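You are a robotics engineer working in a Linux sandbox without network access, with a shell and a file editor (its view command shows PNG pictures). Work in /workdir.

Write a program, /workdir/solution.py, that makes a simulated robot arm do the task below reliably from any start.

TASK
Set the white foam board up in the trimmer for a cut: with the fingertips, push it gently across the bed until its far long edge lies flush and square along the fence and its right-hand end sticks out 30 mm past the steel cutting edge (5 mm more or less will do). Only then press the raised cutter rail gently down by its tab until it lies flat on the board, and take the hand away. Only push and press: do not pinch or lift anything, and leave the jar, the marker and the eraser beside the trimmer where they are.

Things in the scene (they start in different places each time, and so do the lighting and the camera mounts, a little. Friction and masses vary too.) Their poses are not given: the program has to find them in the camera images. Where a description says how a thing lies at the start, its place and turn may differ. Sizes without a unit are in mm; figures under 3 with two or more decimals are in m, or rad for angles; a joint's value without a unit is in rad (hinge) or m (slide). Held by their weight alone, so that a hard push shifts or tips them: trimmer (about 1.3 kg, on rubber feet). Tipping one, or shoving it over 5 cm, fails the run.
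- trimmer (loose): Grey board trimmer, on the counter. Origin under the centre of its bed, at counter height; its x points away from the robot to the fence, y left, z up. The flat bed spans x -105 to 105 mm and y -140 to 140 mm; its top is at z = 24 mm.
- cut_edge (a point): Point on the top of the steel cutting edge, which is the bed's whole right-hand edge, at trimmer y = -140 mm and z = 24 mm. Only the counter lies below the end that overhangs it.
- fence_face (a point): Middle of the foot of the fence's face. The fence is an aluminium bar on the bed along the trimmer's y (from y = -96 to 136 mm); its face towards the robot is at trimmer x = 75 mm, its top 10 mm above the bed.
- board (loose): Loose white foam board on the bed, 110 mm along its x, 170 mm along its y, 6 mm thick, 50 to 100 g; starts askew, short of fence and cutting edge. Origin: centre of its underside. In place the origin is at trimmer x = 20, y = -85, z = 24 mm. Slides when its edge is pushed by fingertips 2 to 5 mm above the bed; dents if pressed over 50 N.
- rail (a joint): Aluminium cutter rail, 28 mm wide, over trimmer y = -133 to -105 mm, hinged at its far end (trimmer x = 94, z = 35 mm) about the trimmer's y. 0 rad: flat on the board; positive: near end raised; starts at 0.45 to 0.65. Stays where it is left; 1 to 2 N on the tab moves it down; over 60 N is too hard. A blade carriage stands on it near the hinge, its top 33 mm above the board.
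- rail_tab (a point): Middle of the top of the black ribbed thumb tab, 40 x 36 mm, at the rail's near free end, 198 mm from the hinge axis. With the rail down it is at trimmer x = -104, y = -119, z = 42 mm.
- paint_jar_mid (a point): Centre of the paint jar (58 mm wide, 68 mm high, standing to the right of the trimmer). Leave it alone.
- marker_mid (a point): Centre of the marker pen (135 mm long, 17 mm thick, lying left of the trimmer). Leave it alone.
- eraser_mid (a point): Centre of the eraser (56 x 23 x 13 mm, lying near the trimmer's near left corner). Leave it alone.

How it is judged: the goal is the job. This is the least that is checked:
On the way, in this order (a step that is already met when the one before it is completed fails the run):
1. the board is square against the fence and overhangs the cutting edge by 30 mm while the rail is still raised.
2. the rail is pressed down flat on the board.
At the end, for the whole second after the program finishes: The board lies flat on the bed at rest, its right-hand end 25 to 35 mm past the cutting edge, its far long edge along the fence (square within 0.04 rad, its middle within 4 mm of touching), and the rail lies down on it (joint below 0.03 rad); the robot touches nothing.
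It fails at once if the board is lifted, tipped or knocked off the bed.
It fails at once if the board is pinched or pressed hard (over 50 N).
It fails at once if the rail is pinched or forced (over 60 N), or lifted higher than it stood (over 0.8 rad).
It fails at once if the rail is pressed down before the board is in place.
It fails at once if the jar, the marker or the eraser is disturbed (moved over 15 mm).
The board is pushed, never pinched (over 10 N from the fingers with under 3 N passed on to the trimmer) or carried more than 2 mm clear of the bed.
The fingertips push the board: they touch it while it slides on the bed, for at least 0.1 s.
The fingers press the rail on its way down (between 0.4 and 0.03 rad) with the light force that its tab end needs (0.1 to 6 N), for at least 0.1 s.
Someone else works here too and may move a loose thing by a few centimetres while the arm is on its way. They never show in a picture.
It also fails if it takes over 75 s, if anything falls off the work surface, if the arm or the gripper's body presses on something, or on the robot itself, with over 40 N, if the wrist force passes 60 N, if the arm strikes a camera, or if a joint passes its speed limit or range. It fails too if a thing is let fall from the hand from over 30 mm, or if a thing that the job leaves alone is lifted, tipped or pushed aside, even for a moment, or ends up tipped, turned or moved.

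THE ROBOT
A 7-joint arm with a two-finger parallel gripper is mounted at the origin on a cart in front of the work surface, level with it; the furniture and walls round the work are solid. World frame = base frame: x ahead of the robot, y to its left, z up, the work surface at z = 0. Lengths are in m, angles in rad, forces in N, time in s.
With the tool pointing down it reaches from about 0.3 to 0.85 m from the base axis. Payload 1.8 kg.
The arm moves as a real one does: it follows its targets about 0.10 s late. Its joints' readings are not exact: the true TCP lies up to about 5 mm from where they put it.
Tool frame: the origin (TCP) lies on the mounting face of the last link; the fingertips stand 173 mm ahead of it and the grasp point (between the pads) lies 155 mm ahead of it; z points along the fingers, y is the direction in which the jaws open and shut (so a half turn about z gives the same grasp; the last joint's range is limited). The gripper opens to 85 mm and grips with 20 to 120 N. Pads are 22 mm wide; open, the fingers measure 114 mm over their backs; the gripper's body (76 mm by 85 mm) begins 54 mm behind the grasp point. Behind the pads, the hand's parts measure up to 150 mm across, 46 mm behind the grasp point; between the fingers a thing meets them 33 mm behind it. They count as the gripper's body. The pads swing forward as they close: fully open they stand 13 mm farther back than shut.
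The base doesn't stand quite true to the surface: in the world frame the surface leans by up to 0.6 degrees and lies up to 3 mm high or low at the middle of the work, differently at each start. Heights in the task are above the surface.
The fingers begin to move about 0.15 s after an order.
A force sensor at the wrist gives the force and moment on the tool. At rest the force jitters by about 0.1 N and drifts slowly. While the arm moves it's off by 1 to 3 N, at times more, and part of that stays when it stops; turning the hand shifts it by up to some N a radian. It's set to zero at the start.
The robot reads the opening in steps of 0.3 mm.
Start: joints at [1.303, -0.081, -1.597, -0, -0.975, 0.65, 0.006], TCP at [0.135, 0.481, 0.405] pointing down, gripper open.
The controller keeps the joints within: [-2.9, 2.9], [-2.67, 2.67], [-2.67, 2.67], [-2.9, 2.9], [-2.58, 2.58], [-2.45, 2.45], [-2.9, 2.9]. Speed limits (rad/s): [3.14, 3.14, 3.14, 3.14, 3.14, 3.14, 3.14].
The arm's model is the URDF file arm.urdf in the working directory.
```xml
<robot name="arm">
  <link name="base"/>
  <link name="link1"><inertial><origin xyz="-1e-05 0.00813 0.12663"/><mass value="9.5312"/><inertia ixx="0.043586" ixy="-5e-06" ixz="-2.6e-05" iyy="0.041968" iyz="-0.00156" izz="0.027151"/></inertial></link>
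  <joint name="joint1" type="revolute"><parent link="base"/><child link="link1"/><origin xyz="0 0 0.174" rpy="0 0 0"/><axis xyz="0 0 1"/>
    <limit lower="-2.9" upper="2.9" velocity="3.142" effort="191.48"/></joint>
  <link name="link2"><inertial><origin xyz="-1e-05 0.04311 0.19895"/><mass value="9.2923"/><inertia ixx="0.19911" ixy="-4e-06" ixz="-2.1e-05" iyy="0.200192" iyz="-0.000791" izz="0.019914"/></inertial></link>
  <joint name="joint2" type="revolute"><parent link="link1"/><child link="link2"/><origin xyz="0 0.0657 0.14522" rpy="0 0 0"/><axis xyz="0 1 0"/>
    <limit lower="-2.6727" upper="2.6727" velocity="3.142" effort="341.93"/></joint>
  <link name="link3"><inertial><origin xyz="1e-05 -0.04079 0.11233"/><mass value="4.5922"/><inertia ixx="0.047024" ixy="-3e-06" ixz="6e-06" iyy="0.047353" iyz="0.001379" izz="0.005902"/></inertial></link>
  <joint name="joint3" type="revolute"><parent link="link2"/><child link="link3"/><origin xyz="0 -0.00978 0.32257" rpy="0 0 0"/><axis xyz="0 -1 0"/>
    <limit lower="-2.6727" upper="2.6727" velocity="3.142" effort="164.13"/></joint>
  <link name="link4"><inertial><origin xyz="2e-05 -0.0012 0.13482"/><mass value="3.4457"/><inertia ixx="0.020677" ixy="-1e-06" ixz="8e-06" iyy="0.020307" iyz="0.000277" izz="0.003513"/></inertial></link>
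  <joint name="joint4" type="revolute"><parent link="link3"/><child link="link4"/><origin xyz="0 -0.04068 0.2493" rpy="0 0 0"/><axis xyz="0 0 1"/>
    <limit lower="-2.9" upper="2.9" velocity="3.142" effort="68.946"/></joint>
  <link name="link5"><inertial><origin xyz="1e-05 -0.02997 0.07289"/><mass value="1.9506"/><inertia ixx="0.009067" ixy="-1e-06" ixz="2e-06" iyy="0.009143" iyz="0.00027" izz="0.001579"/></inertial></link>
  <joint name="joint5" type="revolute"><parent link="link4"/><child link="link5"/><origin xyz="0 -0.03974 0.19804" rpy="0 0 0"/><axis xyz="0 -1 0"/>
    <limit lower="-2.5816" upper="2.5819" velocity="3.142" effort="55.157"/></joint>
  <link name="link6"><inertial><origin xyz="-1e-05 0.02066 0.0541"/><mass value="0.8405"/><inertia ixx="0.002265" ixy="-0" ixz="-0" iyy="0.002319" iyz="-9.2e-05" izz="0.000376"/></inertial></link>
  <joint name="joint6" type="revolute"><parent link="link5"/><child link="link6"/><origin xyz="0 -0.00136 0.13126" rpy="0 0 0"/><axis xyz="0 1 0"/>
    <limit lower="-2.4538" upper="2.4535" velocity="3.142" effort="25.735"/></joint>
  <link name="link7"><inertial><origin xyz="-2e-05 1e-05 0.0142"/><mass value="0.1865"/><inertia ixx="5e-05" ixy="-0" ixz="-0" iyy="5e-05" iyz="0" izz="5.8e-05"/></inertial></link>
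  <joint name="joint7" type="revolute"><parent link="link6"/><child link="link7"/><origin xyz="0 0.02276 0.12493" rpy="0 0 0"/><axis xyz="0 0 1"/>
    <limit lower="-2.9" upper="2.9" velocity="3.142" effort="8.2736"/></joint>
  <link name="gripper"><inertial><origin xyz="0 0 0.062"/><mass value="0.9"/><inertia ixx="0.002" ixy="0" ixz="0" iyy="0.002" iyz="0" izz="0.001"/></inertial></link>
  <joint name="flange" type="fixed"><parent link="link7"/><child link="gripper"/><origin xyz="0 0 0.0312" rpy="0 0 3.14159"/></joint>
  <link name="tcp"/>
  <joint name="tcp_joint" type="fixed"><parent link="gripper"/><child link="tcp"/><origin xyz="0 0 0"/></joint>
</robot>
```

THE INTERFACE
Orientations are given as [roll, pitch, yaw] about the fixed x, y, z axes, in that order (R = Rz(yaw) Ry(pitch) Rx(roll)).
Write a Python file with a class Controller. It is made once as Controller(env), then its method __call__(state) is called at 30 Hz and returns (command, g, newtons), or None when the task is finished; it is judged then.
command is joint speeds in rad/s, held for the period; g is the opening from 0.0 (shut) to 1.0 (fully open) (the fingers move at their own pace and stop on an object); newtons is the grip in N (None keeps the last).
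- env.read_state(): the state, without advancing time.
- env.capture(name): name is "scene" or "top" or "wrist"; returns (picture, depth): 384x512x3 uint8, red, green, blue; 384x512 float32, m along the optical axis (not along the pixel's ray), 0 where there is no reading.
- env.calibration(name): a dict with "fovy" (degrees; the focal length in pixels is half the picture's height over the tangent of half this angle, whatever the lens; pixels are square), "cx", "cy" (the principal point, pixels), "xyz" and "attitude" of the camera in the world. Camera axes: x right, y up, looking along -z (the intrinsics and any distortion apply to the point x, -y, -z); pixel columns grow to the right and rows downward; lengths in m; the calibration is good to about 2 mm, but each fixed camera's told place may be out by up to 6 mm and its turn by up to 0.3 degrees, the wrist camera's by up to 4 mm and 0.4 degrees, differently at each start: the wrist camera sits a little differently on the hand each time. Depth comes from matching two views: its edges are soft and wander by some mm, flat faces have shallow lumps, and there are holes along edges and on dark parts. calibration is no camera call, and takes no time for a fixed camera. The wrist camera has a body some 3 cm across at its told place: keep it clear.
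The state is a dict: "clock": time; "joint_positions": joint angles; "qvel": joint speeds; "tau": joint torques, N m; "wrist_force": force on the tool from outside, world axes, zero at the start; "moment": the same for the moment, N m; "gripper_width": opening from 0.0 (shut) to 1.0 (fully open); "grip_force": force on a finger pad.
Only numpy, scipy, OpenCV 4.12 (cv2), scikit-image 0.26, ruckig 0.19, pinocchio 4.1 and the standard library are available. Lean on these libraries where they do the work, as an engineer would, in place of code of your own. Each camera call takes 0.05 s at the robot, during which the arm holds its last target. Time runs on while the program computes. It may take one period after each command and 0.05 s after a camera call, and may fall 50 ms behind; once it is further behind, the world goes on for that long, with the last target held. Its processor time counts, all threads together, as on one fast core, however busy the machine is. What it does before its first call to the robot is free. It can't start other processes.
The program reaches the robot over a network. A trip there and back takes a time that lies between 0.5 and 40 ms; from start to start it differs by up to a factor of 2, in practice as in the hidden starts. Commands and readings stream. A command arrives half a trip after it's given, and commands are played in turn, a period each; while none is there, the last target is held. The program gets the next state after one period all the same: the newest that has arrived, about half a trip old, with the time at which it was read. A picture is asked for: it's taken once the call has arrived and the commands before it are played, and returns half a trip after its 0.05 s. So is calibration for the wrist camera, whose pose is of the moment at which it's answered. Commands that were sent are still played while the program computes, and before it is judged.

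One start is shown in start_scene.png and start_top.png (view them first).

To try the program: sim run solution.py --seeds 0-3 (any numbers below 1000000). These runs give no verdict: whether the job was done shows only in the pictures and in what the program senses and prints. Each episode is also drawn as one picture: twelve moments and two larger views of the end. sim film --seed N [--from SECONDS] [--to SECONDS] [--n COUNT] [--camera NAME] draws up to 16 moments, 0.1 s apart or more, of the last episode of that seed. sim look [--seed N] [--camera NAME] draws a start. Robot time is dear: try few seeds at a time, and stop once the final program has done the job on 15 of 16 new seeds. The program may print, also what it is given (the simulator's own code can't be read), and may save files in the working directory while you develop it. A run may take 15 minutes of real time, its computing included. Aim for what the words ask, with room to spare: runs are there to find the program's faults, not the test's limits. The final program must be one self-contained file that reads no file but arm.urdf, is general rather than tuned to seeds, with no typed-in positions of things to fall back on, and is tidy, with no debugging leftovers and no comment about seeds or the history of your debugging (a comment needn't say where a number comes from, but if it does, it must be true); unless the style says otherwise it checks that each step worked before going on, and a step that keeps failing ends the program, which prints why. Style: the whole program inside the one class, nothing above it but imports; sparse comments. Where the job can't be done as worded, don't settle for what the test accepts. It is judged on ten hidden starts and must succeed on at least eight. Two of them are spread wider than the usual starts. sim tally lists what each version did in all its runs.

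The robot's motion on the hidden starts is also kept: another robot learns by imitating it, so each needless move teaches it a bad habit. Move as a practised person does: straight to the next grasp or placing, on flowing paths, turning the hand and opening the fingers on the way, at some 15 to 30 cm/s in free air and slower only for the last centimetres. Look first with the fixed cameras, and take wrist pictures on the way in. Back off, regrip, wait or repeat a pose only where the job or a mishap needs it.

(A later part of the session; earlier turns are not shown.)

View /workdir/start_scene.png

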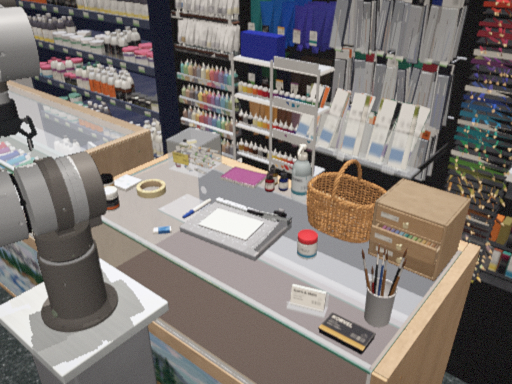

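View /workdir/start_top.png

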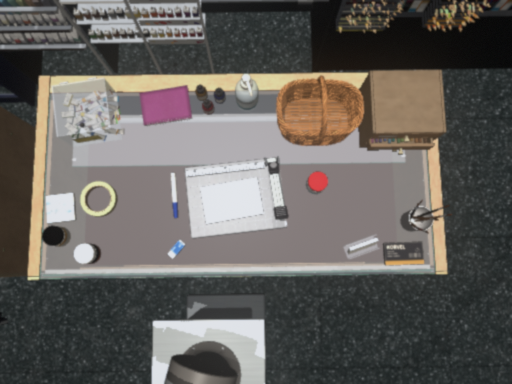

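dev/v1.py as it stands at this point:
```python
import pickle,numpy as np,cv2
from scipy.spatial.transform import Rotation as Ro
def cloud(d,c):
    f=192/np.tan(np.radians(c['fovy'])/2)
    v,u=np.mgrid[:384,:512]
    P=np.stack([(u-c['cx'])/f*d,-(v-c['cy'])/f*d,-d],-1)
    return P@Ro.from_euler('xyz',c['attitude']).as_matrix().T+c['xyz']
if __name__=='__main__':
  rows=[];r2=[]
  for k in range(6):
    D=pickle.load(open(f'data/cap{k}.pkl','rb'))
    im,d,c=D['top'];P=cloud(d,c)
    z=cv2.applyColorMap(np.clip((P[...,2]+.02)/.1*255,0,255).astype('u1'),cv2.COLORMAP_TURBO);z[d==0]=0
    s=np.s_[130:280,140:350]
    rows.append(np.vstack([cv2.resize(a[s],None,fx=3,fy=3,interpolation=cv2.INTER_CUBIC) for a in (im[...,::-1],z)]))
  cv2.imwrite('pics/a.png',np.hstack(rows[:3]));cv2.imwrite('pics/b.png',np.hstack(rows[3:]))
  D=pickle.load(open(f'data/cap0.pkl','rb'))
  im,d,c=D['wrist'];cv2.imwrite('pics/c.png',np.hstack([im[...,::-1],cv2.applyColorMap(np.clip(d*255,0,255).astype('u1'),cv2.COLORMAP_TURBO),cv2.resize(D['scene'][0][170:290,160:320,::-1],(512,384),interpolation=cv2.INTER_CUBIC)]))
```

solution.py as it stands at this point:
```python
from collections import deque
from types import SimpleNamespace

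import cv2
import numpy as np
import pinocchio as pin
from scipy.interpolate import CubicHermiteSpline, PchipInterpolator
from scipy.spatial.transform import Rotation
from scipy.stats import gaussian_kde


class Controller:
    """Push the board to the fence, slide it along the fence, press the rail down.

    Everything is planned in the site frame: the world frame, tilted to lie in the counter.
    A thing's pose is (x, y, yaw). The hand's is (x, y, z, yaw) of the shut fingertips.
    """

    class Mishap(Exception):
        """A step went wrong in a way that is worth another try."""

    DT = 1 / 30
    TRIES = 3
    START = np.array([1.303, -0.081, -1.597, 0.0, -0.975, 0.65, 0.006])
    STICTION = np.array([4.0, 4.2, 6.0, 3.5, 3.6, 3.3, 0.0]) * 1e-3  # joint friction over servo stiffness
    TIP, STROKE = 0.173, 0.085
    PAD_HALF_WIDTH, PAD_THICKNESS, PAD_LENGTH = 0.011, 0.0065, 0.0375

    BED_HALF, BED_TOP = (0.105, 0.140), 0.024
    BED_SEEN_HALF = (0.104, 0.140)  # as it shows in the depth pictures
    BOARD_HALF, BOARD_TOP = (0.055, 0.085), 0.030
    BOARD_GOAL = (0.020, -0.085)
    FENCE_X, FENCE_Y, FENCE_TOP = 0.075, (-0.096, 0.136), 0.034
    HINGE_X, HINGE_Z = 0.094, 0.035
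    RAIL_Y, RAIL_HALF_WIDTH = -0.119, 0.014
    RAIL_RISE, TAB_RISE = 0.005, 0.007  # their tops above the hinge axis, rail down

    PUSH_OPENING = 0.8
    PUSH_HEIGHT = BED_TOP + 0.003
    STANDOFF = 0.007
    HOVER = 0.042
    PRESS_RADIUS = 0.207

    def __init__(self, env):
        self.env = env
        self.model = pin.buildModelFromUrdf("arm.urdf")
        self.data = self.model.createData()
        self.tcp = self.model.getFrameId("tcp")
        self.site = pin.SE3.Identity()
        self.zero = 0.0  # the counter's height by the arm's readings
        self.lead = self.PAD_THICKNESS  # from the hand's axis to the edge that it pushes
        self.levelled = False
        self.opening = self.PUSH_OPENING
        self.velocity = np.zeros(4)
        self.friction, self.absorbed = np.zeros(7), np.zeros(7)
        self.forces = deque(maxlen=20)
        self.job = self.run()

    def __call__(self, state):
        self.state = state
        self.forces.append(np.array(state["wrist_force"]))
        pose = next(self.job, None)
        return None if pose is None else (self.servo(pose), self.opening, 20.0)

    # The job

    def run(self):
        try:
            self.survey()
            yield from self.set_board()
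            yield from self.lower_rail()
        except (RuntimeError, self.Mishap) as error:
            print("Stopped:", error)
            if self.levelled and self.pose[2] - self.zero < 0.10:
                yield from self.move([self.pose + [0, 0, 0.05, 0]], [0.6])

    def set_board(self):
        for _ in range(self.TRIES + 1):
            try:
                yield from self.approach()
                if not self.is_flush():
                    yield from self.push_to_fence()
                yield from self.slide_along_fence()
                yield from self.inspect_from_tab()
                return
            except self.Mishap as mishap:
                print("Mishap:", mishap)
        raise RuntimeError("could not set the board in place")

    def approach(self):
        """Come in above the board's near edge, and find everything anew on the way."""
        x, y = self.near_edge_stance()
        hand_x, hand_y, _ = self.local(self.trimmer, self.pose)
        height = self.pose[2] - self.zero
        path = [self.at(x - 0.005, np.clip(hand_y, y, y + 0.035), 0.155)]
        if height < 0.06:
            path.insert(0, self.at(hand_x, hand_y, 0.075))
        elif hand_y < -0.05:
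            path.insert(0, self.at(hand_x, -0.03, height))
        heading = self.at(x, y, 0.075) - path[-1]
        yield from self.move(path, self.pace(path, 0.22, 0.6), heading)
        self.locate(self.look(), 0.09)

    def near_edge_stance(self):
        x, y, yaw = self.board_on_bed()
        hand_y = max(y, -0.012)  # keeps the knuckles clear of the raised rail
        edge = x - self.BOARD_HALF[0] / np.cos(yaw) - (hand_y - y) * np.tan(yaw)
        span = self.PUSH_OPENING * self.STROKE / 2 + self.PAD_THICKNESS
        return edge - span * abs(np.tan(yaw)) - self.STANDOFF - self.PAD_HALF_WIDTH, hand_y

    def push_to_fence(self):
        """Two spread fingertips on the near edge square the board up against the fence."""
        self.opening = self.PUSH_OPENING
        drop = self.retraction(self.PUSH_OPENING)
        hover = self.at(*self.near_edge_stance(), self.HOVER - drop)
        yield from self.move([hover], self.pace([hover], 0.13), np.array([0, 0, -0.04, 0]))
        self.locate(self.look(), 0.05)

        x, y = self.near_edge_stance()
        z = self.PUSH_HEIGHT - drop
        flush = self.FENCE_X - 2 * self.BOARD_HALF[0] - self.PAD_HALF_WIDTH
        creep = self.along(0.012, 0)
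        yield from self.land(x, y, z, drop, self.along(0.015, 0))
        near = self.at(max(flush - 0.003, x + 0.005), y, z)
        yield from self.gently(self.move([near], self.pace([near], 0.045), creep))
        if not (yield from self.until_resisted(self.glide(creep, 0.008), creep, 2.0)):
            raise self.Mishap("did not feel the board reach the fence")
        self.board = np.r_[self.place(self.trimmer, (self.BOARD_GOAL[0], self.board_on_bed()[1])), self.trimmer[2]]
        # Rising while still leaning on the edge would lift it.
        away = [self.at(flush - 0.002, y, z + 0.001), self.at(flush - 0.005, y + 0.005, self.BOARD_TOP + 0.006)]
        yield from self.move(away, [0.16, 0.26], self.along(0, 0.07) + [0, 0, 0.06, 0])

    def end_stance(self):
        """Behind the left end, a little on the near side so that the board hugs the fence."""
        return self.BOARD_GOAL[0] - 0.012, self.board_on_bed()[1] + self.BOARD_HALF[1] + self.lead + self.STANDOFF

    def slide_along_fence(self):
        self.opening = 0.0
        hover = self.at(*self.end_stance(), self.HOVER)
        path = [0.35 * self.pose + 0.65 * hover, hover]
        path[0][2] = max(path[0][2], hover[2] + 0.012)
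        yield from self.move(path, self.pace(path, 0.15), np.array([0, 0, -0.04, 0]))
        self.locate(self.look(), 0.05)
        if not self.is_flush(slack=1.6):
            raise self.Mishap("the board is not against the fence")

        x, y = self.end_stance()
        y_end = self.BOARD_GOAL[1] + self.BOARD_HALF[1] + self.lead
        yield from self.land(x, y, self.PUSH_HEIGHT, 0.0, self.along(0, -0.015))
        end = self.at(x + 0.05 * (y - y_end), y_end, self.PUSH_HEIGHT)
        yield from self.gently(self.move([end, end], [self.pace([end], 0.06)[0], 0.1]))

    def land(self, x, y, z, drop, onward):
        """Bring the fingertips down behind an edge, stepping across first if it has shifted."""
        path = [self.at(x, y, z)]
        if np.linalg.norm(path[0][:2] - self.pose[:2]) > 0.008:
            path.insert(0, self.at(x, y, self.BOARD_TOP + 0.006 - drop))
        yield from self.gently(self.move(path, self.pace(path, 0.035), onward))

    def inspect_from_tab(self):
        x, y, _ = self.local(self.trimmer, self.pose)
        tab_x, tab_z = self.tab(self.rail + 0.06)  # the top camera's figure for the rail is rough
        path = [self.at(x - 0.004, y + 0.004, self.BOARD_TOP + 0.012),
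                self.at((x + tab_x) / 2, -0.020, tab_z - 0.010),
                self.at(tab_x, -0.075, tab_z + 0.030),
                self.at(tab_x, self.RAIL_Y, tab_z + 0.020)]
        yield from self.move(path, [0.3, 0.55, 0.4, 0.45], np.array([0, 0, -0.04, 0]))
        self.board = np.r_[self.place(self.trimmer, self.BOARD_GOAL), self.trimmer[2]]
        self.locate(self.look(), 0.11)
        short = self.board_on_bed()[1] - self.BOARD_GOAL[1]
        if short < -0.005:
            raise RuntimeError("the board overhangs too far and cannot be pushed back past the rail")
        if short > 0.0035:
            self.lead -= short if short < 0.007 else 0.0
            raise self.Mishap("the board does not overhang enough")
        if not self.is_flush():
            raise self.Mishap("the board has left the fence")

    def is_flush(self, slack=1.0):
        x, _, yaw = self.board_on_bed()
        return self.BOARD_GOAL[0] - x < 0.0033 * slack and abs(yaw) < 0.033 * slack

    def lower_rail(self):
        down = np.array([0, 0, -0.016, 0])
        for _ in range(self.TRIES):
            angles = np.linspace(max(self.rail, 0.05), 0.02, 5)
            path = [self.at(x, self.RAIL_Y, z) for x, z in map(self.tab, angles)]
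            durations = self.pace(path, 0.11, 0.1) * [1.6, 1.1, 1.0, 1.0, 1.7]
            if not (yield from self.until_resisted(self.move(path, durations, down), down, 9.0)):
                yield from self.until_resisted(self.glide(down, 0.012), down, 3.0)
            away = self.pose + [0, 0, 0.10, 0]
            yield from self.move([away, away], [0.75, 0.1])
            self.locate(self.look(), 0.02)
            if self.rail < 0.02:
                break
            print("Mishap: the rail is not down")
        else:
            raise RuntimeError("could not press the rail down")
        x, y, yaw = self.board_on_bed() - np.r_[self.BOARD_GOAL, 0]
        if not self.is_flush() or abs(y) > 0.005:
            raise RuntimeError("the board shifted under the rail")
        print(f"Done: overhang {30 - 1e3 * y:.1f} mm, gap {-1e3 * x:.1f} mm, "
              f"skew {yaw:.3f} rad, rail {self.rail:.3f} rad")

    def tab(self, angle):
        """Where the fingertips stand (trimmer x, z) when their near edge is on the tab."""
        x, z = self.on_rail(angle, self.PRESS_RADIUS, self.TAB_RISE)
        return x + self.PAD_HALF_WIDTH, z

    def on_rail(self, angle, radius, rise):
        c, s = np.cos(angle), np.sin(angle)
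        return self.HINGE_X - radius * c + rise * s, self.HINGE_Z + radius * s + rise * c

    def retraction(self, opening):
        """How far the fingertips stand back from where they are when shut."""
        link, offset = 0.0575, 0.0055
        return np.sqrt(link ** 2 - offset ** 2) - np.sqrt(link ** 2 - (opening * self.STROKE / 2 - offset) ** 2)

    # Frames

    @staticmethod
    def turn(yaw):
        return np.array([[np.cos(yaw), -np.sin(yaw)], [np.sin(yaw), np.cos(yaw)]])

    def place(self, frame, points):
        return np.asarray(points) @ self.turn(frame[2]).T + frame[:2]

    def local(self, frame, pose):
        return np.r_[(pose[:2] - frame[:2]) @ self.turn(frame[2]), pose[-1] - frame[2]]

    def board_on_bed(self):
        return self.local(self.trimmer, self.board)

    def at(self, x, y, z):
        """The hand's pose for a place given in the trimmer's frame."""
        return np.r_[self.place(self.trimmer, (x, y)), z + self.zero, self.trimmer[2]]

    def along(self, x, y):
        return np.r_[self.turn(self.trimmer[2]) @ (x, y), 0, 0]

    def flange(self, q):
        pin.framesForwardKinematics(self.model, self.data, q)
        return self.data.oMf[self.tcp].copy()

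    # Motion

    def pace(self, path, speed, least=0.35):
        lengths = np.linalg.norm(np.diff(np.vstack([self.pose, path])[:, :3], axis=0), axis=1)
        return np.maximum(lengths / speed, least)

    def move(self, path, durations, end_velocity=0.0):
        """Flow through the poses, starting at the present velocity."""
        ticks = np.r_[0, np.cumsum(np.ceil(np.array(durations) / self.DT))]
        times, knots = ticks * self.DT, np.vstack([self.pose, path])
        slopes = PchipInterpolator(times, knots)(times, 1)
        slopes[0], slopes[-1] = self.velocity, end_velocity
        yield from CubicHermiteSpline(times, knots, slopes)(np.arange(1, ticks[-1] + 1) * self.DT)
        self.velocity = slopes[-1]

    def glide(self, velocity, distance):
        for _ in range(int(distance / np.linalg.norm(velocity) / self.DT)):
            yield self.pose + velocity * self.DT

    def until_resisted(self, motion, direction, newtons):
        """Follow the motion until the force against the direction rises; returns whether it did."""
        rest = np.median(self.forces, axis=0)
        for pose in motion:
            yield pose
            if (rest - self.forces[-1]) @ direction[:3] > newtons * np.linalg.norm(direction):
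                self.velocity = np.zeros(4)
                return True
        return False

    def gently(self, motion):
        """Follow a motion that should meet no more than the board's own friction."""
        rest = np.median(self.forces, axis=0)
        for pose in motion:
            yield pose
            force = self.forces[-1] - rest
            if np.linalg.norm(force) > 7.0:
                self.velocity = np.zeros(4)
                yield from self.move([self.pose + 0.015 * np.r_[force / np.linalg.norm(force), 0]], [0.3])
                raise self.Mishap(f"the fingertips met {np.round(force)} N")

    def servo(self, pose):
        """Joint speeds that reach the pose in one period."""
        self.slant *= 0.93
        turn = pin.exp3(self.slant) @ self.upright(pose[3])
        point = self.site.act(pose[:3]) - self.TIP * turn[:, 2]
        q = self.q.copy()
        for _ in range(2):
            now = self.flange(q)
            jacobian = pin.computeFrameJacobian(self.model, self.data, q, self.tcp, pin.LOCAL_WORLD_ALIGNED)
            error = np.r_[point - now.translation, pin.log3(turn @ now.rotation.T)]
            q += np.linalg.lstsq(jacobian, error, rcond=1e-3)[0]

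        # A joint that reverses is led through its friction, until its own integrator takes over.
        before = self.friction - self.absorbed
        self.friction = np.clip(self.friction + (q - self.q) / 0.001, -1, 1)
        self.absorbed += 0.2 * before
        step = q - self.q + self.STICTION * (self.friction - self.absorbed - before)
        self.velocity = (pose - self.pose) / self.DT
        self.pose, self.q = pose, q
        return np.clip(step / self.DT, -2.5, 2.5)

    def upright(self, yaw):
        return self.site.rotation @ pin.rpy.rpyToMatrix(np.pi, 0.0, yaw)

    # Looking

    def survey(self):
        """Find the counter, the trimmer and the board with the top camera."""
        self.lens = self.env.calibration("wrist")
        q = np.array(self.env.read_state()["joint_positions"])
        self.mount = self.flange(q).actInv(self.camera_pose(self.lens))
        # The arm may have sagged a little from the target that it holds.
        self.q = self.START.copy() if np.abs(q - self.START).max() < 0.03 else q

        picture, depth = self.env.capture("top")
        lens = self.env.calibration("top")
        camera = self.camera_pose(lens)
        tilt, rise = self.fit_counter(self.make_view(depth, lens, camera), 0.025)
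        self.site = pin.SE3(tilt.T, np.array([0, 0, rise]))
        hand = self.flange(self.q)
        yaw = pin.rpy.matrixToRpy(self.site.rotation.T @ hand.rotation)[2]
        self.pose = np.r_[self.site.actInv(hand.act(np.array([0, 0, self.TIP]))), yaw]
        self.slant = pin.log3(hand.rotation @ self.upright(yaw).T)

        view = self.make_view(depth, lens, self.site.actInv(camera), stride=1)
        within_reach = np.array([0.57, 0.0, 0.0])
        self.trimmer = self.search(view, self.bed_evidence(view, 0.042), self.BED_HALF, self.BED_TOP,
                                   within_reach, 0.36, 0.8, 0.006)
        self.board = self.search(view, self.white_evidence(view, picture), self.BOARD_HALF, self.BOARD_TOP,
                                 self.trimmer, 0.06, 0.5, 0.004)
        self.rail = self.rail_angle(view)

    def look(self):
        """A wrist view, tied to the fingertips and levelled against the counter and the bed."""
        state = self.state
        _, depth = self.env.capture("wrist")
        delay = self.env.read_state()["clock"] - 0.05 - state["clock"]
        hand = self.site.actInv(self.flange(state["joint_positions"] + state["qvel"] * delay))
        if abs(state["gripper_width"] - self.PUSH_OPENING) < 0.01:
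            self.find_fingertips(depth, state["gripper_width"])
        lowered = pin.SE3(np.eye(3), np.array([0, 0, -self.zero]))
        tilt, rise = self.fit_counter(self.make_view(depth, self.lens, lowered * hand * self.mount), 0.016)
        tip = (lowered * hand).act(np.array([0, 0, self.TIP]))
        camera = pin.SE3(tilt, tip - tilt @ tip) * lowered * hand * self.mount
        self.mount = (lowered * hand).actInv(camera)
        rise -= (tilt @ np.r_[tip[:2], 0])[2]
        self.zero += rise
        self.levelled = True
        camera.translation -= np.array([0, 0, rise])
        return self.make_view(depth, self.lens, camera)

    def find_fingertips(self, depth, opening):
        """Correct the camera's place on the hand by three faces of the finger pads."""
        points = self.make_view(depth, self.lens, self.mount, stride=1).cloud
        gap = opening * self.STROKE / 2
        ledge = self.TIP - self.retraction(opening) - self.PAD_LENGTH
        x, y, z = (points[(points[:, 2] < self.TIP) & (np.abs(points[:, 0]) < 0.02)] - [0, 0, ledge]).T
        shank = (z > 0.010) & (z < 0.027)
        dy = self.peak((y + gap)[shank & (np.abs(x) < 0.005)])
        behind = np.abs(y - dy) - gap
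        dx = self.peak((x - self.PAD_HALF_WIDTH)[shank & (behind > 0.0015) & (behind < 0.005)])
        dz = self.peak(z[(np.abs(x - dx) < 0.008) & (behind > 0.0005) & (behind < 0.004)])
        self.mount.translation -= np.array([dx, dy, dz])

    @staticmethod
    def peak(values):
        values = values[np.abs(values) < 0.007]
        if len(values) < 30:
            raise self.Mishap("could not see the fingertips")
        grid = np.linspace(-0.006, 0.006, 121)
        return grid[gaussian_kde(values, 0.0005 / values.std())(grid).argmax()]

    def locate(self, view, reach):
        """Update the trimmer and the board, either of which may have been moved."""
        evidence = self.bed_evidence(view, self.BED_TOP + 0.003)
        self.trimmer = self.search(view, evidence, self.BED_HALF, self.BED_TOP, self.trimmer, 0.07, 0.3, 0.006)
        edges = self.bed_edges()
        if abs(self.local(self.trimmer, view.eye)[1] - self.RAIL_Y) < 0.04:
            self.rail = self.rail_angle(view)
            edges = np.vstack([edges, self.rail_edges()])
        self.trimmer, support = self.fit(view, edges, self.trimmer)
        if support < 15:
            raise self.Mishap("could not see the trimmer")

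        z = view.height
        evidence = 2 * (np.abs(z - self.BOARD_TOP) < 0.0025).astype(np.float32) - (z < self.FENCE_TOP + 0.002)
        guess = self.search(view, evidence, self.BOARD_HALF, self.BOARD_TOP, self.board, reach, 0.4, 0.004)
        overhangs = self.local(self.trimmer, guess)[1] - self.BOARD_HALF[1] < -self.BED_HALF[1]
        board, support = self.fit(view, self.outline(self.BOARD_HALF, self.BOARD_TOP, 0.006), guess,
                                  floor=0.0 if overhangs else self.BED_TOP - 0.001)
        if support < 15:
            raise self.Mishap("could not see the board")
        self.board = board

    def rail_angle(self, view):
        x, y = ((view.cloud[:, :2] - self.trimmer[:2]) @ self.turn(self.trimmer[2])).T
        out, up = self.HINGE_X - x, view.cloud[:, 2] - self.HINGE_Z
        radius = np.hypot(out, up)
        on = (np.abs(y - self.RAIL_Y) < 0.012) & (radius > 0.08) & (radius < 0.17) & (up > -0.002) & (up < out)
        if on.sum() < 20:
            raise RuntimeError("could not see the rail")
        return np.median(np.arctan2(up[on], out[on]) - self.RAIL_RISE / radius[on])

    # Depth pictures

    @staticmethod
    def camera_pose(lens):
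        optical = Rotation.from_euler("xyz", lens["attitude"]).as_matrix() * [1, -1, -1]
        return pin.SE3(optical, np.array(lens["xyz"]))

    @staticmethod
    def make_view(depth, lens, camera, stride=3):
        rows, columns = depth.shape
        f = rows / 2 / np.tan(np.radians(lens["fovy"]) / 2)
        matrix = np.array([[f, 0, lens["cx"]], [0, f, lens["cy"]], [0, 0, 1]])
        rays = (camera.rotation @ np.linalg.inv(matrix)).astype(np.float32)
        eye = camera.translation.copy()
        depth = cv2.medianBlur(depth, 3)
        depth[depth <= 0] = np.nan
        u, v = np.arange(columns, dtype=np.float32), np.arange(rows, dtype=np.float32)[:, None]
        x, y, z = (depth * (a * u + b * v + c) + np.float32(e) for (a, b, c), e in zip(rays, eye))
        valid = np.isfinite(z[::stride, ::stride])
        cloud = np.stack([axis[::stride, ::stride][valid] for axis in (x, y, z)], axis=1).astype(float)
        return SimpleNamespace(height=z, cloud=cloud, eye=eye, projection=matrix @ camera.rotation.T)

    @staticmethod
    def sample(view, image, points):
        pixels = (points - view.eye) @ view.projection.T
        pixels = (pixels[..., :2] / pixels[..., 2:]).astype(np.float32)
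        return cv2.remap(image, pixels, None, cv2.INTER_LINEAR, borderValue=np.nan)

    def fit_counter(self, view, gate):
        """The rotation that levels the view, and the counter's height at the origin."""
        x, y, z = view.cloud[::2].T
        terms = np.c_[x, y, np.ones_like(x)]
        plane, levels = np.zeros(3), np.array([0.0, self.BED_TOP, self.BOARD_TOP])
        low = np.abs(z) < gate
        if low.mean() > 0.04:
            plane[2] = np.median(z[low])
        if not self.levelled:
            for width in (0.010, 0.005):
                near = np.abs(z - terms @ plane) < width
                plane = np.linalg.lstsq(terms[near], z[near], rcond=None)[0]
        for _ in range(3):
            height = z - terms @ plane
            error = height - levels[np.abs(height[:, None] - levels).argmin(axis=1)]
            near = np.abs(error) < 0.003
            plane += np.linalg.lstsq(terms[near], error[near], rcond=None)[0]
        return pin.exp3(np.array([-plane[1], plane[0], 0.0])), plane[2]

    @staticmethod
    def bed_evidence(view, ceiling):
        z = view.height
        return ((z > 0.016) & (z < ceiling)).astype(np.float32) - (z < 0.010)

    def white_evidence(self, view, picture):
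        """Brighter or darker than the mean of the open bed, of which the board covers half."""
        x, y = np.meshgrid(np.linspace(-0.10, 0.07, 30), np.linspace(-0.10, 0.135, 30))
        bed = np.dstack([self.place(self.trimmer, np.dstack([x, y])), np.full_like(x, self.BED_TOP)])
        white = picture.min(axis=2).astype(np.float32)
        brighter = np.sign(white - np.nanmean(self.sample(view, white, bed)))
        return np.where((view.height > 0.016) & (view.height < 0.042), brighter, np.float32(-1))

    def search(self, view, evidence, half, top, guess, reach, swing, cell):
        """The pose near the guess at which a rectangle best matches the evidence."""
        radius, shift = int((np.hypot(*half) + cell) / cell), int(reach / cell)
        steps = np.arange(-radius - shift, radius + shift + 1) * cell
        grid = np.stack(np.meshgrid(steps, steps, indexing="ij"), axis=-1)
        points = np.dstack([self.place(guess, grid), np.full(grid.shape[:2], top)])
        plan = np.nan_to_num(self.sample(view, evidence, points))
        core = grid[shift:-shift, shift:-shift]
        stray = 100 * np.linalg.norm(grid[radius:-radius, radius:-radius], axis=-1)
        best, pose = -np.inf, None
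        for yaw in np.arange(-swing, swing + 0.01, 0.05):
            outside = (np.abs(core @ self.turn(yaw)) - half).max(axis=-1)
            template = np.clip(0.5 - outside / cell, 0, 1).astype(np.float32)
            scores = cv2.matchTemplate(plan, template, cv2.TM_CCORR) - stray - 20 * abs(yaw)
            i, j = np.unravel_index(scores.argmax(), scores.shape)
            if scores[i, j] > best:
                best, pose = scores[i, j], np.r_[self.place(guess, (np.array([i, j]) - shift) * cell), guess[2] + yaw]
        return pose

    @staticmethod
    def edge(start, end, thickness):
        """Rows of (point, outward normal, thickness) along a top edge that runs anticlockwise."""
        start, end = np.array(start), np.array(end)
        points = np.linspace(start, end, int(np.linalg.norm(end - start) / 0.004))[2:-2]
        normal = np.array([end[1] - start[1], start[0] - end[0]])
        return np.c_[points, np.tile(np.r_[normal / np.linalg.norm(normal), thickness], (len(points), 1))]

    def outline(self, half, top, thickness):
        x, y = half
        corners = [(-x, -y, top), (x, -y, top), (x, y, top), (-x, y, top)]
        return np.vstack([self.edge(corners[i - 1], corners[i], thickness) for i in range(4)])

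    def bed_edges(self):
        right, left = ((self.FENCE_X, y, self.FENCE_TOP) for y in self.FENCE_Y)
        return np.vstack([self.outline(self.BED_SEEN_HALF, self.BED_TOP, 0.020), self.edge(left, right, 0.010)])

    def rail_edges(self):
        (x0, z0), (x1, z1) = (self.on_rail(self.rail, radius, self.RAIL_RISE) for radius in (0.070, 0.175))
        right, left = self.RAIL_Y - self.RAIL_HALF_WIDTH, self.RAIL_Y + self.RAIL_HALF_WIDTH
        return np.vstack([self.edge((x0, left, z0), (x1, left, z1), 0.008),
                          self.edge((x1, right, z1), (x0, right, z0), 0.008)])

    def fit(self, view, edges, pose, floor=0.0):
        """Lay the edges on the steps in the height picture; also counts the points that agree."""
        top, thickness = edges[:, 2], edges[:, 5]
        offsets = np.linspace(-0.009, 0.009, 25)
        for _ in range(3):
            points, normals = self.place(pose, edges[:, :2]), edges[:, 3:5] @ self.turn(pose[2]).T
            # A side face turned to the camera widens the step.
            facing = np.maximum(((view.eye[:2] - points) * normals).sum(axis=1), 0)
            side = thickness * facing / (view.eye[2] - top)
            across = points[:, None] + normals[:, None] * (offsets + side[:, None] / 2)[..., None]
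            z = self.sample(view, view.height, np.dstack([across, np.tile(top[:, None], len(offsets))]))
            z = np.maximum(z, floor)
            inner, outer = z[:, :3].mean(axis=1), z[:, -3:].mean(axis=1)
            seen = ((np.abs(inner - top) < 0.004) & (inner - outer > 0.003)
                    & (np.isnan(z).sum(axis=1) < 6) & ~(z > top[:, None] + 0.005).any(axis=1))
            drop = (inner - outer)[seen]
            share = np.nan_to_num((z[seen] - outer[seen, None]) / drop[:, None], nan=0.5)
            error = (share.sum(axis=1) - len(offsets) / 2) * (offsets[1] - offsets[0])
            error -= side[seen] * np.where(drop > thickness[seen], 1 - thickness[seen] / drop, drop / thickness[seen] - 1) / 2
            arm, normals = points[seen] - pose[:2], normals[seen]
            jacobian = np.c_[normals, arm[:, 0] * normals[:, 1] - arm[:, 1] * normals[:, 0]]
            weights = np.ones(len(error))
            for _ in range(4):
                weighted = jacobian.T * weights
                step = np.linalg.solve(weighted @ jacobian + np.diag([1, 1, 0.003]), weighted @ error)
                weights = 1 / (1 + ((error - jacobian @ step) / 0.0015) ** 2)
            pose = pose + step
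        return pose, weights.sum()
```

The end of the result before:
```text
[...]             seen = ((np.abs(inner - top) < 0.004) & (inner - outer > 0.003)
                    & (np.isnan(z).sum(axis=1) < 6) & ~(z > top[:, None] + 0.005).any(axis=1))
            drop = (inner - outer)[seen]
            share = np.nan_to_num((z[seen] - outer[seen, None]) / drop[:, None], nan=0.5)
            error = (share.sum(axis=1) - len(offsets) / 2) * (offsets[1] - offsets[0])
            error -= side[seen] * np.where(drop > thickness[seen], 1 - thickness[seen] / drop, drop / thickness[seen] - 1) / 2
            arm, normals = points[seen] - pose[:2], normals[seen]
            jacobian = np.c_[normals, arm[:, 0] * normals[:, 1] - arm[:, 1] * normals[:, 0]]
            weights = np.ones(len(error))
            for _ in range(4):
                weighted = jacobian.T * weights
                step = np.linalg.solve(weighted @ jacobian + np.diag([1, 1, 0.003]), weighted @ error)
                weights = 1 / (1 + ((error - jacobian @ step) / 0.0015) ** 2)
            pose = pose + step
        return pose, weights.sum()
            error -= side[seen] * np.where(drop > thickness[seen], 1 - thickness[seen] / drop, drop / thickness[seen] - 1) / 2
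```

```bash
cd /workdir; python - <<'E'
s=open('solution.py').read()
def rep(a,b,n=1):
    global s
    assert s.count(a)==1,a
    s=s.replace(a,b)
rep("    @staticmethod\n    def peak(values):","    def peak(self, values):")
rep("            self.lead -= short if short < 0.007 else 0.0\n","            if short < 0.007:  # a small miss may be the fingertips' error or the picture's\n                self.lead -= short / 2\n")
rep('raise RuntimeError("could not see the rail")','raise self.Mishap("could not see the rail")')
rep("""            error -= side[seen] * np.where(drop > thickness[seen], 1 - thickness[seen] / drop, drop / thickness[seen] - 1) / 2
""","""            ratio = drop / thickness[seen]
            error -= side[seen] * (ratio - 1) / np.maximum(ratio, 1) / 2
""")
rep("        end = self.at(x + 0.05 * (y - y_end), y_end, self.PUSH_HEIGHT)\n","        end = self.at(x + 0.05 * (y - y_end), y_end, self.PUSH_HEIGHT)  # drifts towards the fence\n")
rep("self.pace([hover], 0.13)","self.pace([hover], 0.15)")
rep("    TRIES = 3\n","    TRIES = 4\n")
rep("range(self.TRIES + 1)","range(self.TRIES)")
rep("        self.slant *= 0.93\n","        self.slant *= 0.93  # the hand's tilt at the start fades out\n")
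rep("""        self.board = np.r_[self.place(self.trimmer, (self.BOARD_GOAL[0], self.board_on_bed()[1])), self.trimmer[2]]
""","""        self.expect_board(self.board_on_bed()[1])
""")
rep("""        self.board = np.r_[self.place(self.trimmer, self.BOARD_GOAL), self.trimmer[2]]
""","""        self.expect_board(self.BOARD_GOAL[1])
""")
rep("""    def is_flush(self""",'''    def expect_board(self, y):
        """After a push, the next look starts its search from this place along the fence."""
        self.board = np.r_[self.place(self.trimmer, (self.BOARD_GOAL[0], y)), self.trimmer[2]]

    def is_flush(self''')
open('solution.py','w').write(s)
E
awk 'length>120' solution.py; sim run solution.py --seeds 1000-1007 | grep -v -e drawn -e printed
```

```text
seed 1000: ran (15.33 s, 0.07 s of it while the program computed)
  peaks (forces smoothed over 0.04 s; joint_speed as a share of its limit): {'wrist_N': 11.44, 'joint_speed': 0.29}
    Done: overhang 29.4 mm, gap 0.1 mm, skew 0.002 rad, rail -0.001 rad
seed 1001: ran (15.17 s, 0.06 s of it while the program computed)
  peaks (forces smoothed over 0.04 s; joint_speed as a share of its limit): {'wrist_N': 10.73, 'joint_speed': 0.28}
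    Done: overhang 29.4 mm, gap 0.3 mm, skew 0.005 rad, rail -0.002 rad
seed 1002: ran (16.01 s, 0.06 s of it while the program computed)
  peaks (forces smoothed over 0.04 s; joint_speed as a share of its limit): {'wrist_N': 11.26, 'joint_speed': 0.32}
    Done: overhang 29.0 mm, gap 0.5 mm, skew 0.003 rad, rail -0.002 rad
seed 1003: ran (15.6 s, 0.06 s of it while the program computed)
  peaks (forces smoothed over 0.04 s; joint_speed as a share of its limit): {'wrist_N': 10.54, 'joint_speed': 0.31}
    Done: overhang 29.0 mm, gap 1.0 mm, skew -0.003 rad, rail -0.001 rad
seed 1004: ran (15.67 s, 0.06 s of it while the program computed)
  peaks (forces smoothed over 0.04 s; joint_speed as a share of its limit): {'wrist_N': 10.92, 'joint_speed': 0.35}
    Done: overhang 29.2 mm, gap 0.9 mm, skew -0.018 rad, rail -0.002 rad
seed 1005: ran (15.31 s, 0.05 s of it while the program computed)
  peaks (forces smoothed over 0.04 s; joint_speed as a share of its limit): {'wrist_N': 9.17, 'joint_speed': 0.24}
    Done: overhang 28.2 mm, gap 0.8 mm, skew -0.001 rad, rail -0.000 rad
seed 1006: ran (15.3 s, 0.05 s of it while the program computed)
  peaks (forces smoothed over 0.04 s; joint_speed as a share of its limit): {'wrist_N': 10.21, 'joint_speed': 0.26}
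    Done: overhang 29.8 mm, gap -0.2 mm, skew -0.000 rad, rail -0.001 rad
seed 1007: ran (15.47 s, 0.05 s of it while the program computed)
  peaks (forces smoothed over 0.04 s; joint_speed as a share of its limit): {'wrist_N': 10.94, 'joint_speed': 0.26}
    Done: overhang 28.8 mm, gap 0.2 mm, skew -0.005 rad, rail -0.002 rad
8 run
```

```bash
cd /workdir; sim run solution.py --seeds 1008-1015 | grep -v -e printed; ls -t pics | head -20; sim film --seed 1012 --from 3.5 --to 15.5 --n 16 --camera scene
```

```text
seed 1008: ran (15.58 s, 0.06 s of it while the program computed)
  peaks (forces smoothed over 0.04 s; joint_speed as a share of its limit): {'wrist_N': 12.0, 'joint_speed': 0.27}
    Done: overhang 28.6 mm, gap 0.0 mm, skew -0.012 rad, rail 0.002 rad
seed 1009: ran (14.72 s, 0.05 s of it while the program computed)
  peaks (forces smoothed over 0.04 s; joint_speed as a share of its limit): {'wrist_N': 9.24, 'joint_speed': 0.24}
    Done: overhang 30.3 mm, gap 0.4 mm, skew -0.000 rad, rail -0.000 rad
seed 1010: ran (14.98 s, 0.06 s of it while the program computed)
  peaks (forces smoothed over 0.04 s; joint_speed as a share of its limit): {'wrist_N': 10.76, 'joint_speed': 0.27}
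    Done: overhang 28.9 mm, gap 0.7 mm, skew -0.006 rad, rail -0.000 rad
seed 1011: ran (16.19 s, 0.06 s of it while the program computed)
  peaks (forces smoothed over 0.04 s; joint_speed as a share of its limit): {'wrist_N': 12.41, 'joint_speed': 0.28}
    Done: overhang 28.9 mm, gap 0.8 mm, skew 0.002 rad, rail -0.002 rad
seed 1012: ran (15.62 s)
  peaks (forces smoothed over 0.04 s; joint_speed as a share of its limit): {'wrist_N': 11.74, 'joint_speed': 0.26}
    Done: overhang 28.6 mm, gap 0.1 mm, skew 0.003 rad, rail -0.001 rad
seed 1013: ran (14.9 s, 0.05 s of it while the program computed)
  peaks (forces smoothed over 0.04 s; joint_speed as a share of its limit): {'wrist_N': 10.86, 'joint_speed': 0.27}
    Done: overhang 30.7 mm, gap 0.3 mm, skew -0.001 rad, rail -0.002 rad
seed 1014: ran (14.78 s, 0.06 s of it while the program computed)
  peaks (forces smoothed over 0.04 s; joint_speed as a share of its limit): {'wrist_N': 9.65, 'joint_speed': 0.29}
    Done: overhang 29.6 mm, gap 0.0 mm, skew -0.002 rad, rail -0.000 rad
seed 1015: ran (15.5 s, 0.06 s of it while the program computed)
  peaks (forces smoothed over 0.04 s; joint_speed as a share of its limit): {'wrist_N': 11.45, 'joint_speed': 0.31}
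    Done: overhang 30.1 mm, gap -0.1 mm, skew -0.002 rad, rail 0.001 rad
seed 1008 drawn, picture: /workdir/pics/film_45_1008.png
seed 1009 drawn, picture: /workdir/pics/film_45_1009.png
seed 1010 drawn, picture: /workdir/pics/film_45_1010.png
seed 1011 drawn, picture: /workdir/pics/film_45_1011.png
seed 1012 drawn, picture: /workdir/pics/film_45_1012.png
seed 1013 drawn, picture: /workdir/pics/film_45_1013.png
seed 1014 drawn, picture: /workdir/pics/film_45_1014.png
seed 1015 drawn, picture: /workdir/pics/film_45_1015.png
8 run
film_45_1015.png
film_45_1014.png
film_45_1013.png
film_45_1012.png
film_45_1011.png
film_45_1010.png
film_45_1009.png
film_45_1008.png
film_37_1007.png
film_37_1006.png
film_37_1005.png
film_37_1004.png
film_37_1003.png
film_37_1002.png
film_37_1001.png
film_37_1000.png
a.png
c.png
film_29_45.png
film_28_44.png
picture: /workdir/pics/part_0_1012.png
```

```bash
cd /workdir; python - <<'E'
import cv2,glob,numpy as np
fs=sorted(glob.glob('pics/film_*_10[01][0-9].png'),key=lambda f:f[-8:]);T=[]
for f in fs:
    im=cv2.imread(f);t=cv2.resize(im[675:,600:][120:330,150:450],None,fx=1.6,fy=1.6,interpolation=cv2.INTER_CUBIC);w=cv2.resize(im[675:,:600],(448,336));t=np.hstack([w[:,60:400],t[:,90:]]);cv2.putText(t,f[-8:-4],(5,22),0,.8,(0,0,255),2);T.append(cv2.resize(t,None,fx=.7,fy=.7,interpolation=cv2.INTER_AREA))
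cv2.imwrite('pics/c.png',np.vstack([np.hstack(T[i:i+4]) for i in range(0,16,4)]))
E
sim tally | tail -8
```

View /workdir/pics/c.png

View /workdir/pics/part_0_1012.png

```text
version 6, dev/dbg.py: 6 runs, on seeds 24,30-34; peak wrist force 12 N, highest fall 0 mm, largest shift of a thing to be left alone 0 mm
version 7, dev/dbg.py: 1 runs, on seeds 40; peak wrist force 12 N, highest fall 0 mm, largest shift of a thing to be left alone 0 mm
version 8, dev/dbg.py: 1 runs, on seeds 41; peak wrist force 14 N, highest fall 0 mm, largest shift of a thing to be left alone 0 mm
version 9, dev/dbg.py: 1 runs, on seeds 42; peak wrist force 15 N, highest fall 0 mm, largest shift of a thing to be left alone 0 mm
version 10, dev/dbg.py: 1 runs, on seeds 43; peak wrist force 11 N, highest fall 0 mm, largest shift of a thing to be left alone 0 mm
version 11, dev/dbg.py: 1 runs, on seeds 44; peak wrist force 10 N, highest fall 0 mm, largest shift of a thing to be left alone 0 mm
version 12, dev/dbg.py: 1 runs, on seeds 45; peak wrist force 9 N, highest fall 0 mm, largest shift of a thing to be left alone 0 mm
version 13, solution.py as it stands: 16 runs, on seeds 1000-1015; peak wrist force 12 N, highest fall 0 mm, largest shift of a thing to be left alone 0 mm
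```

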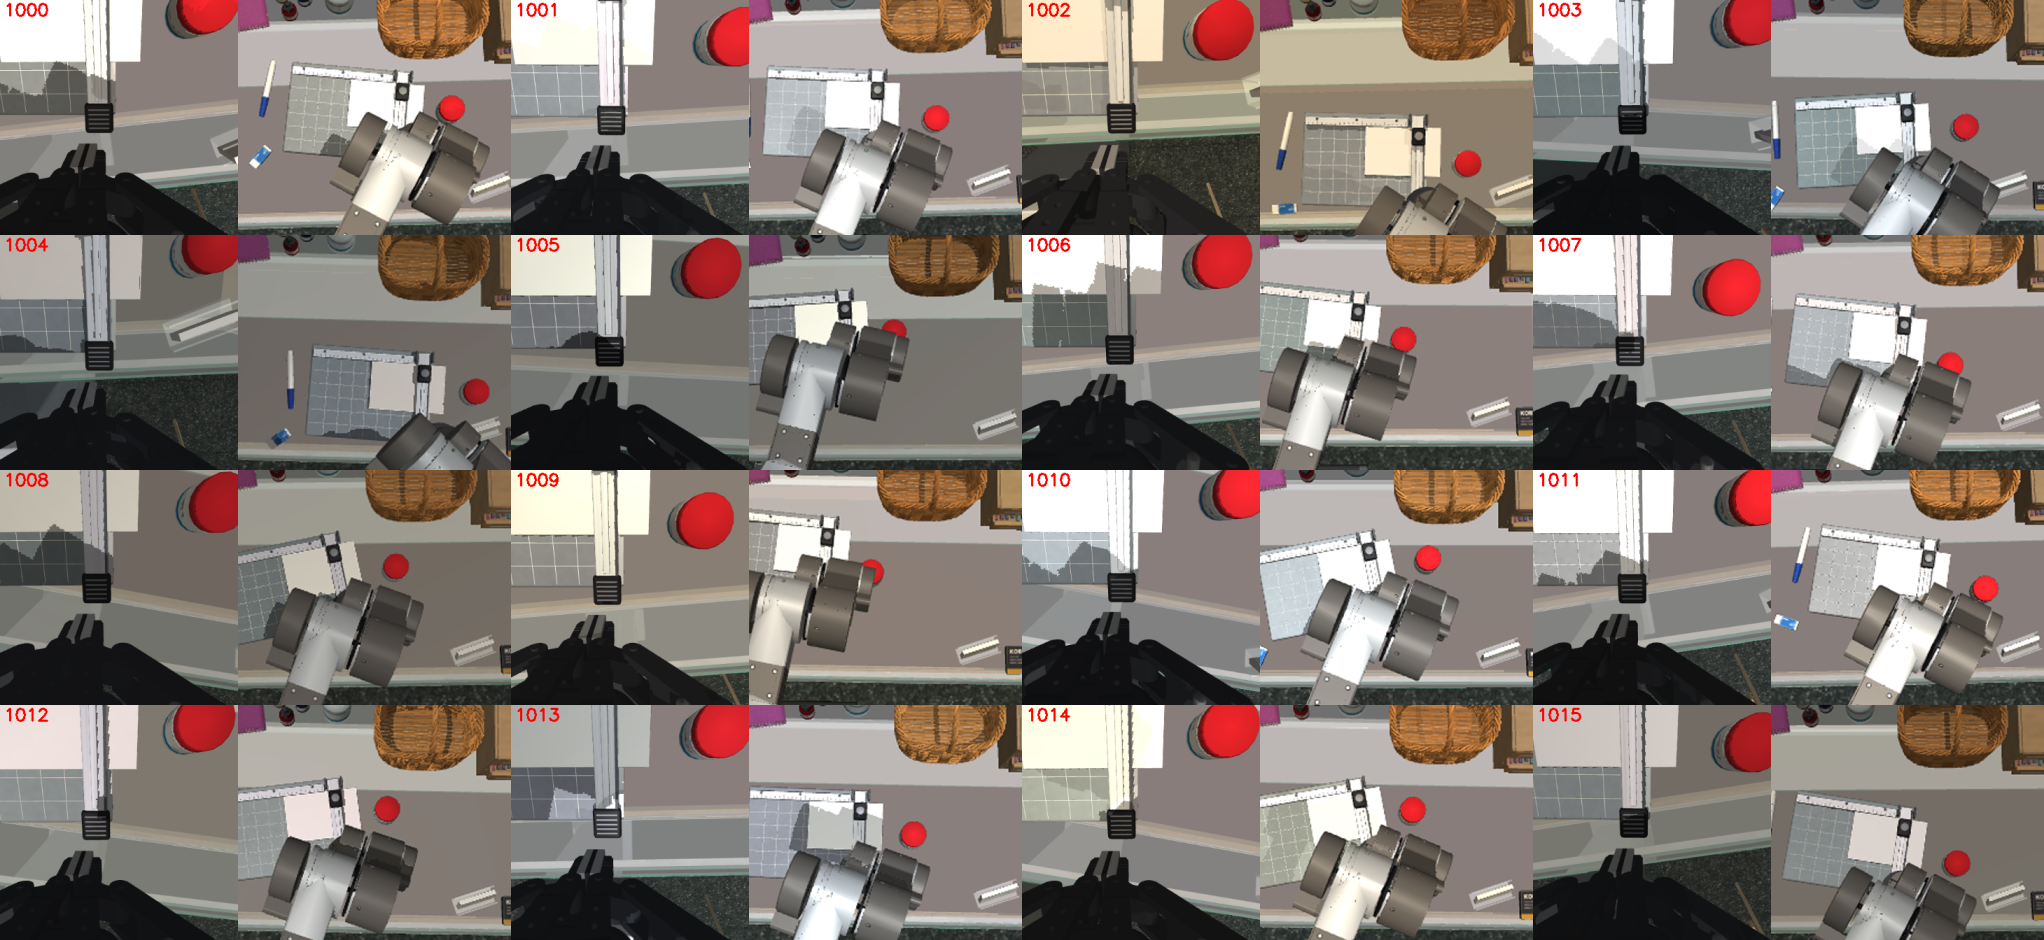

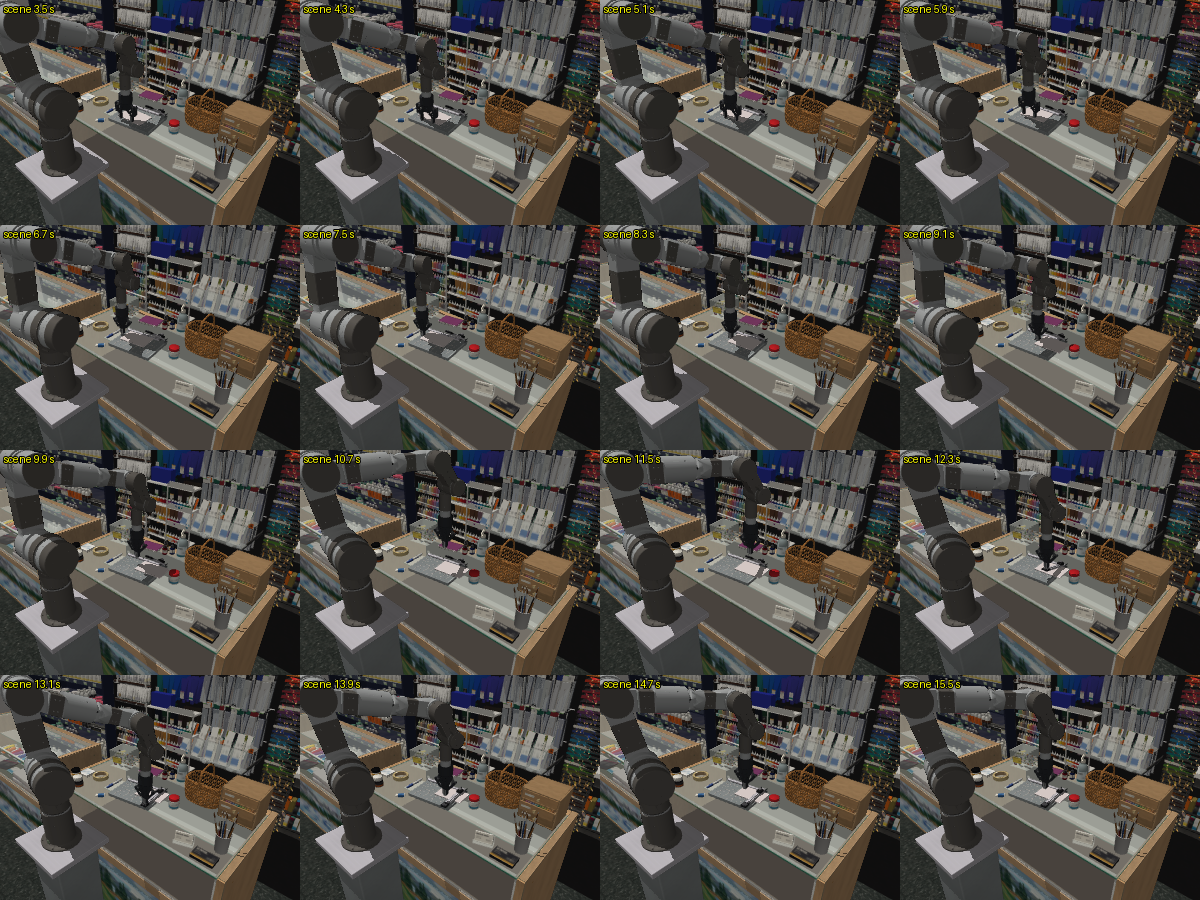

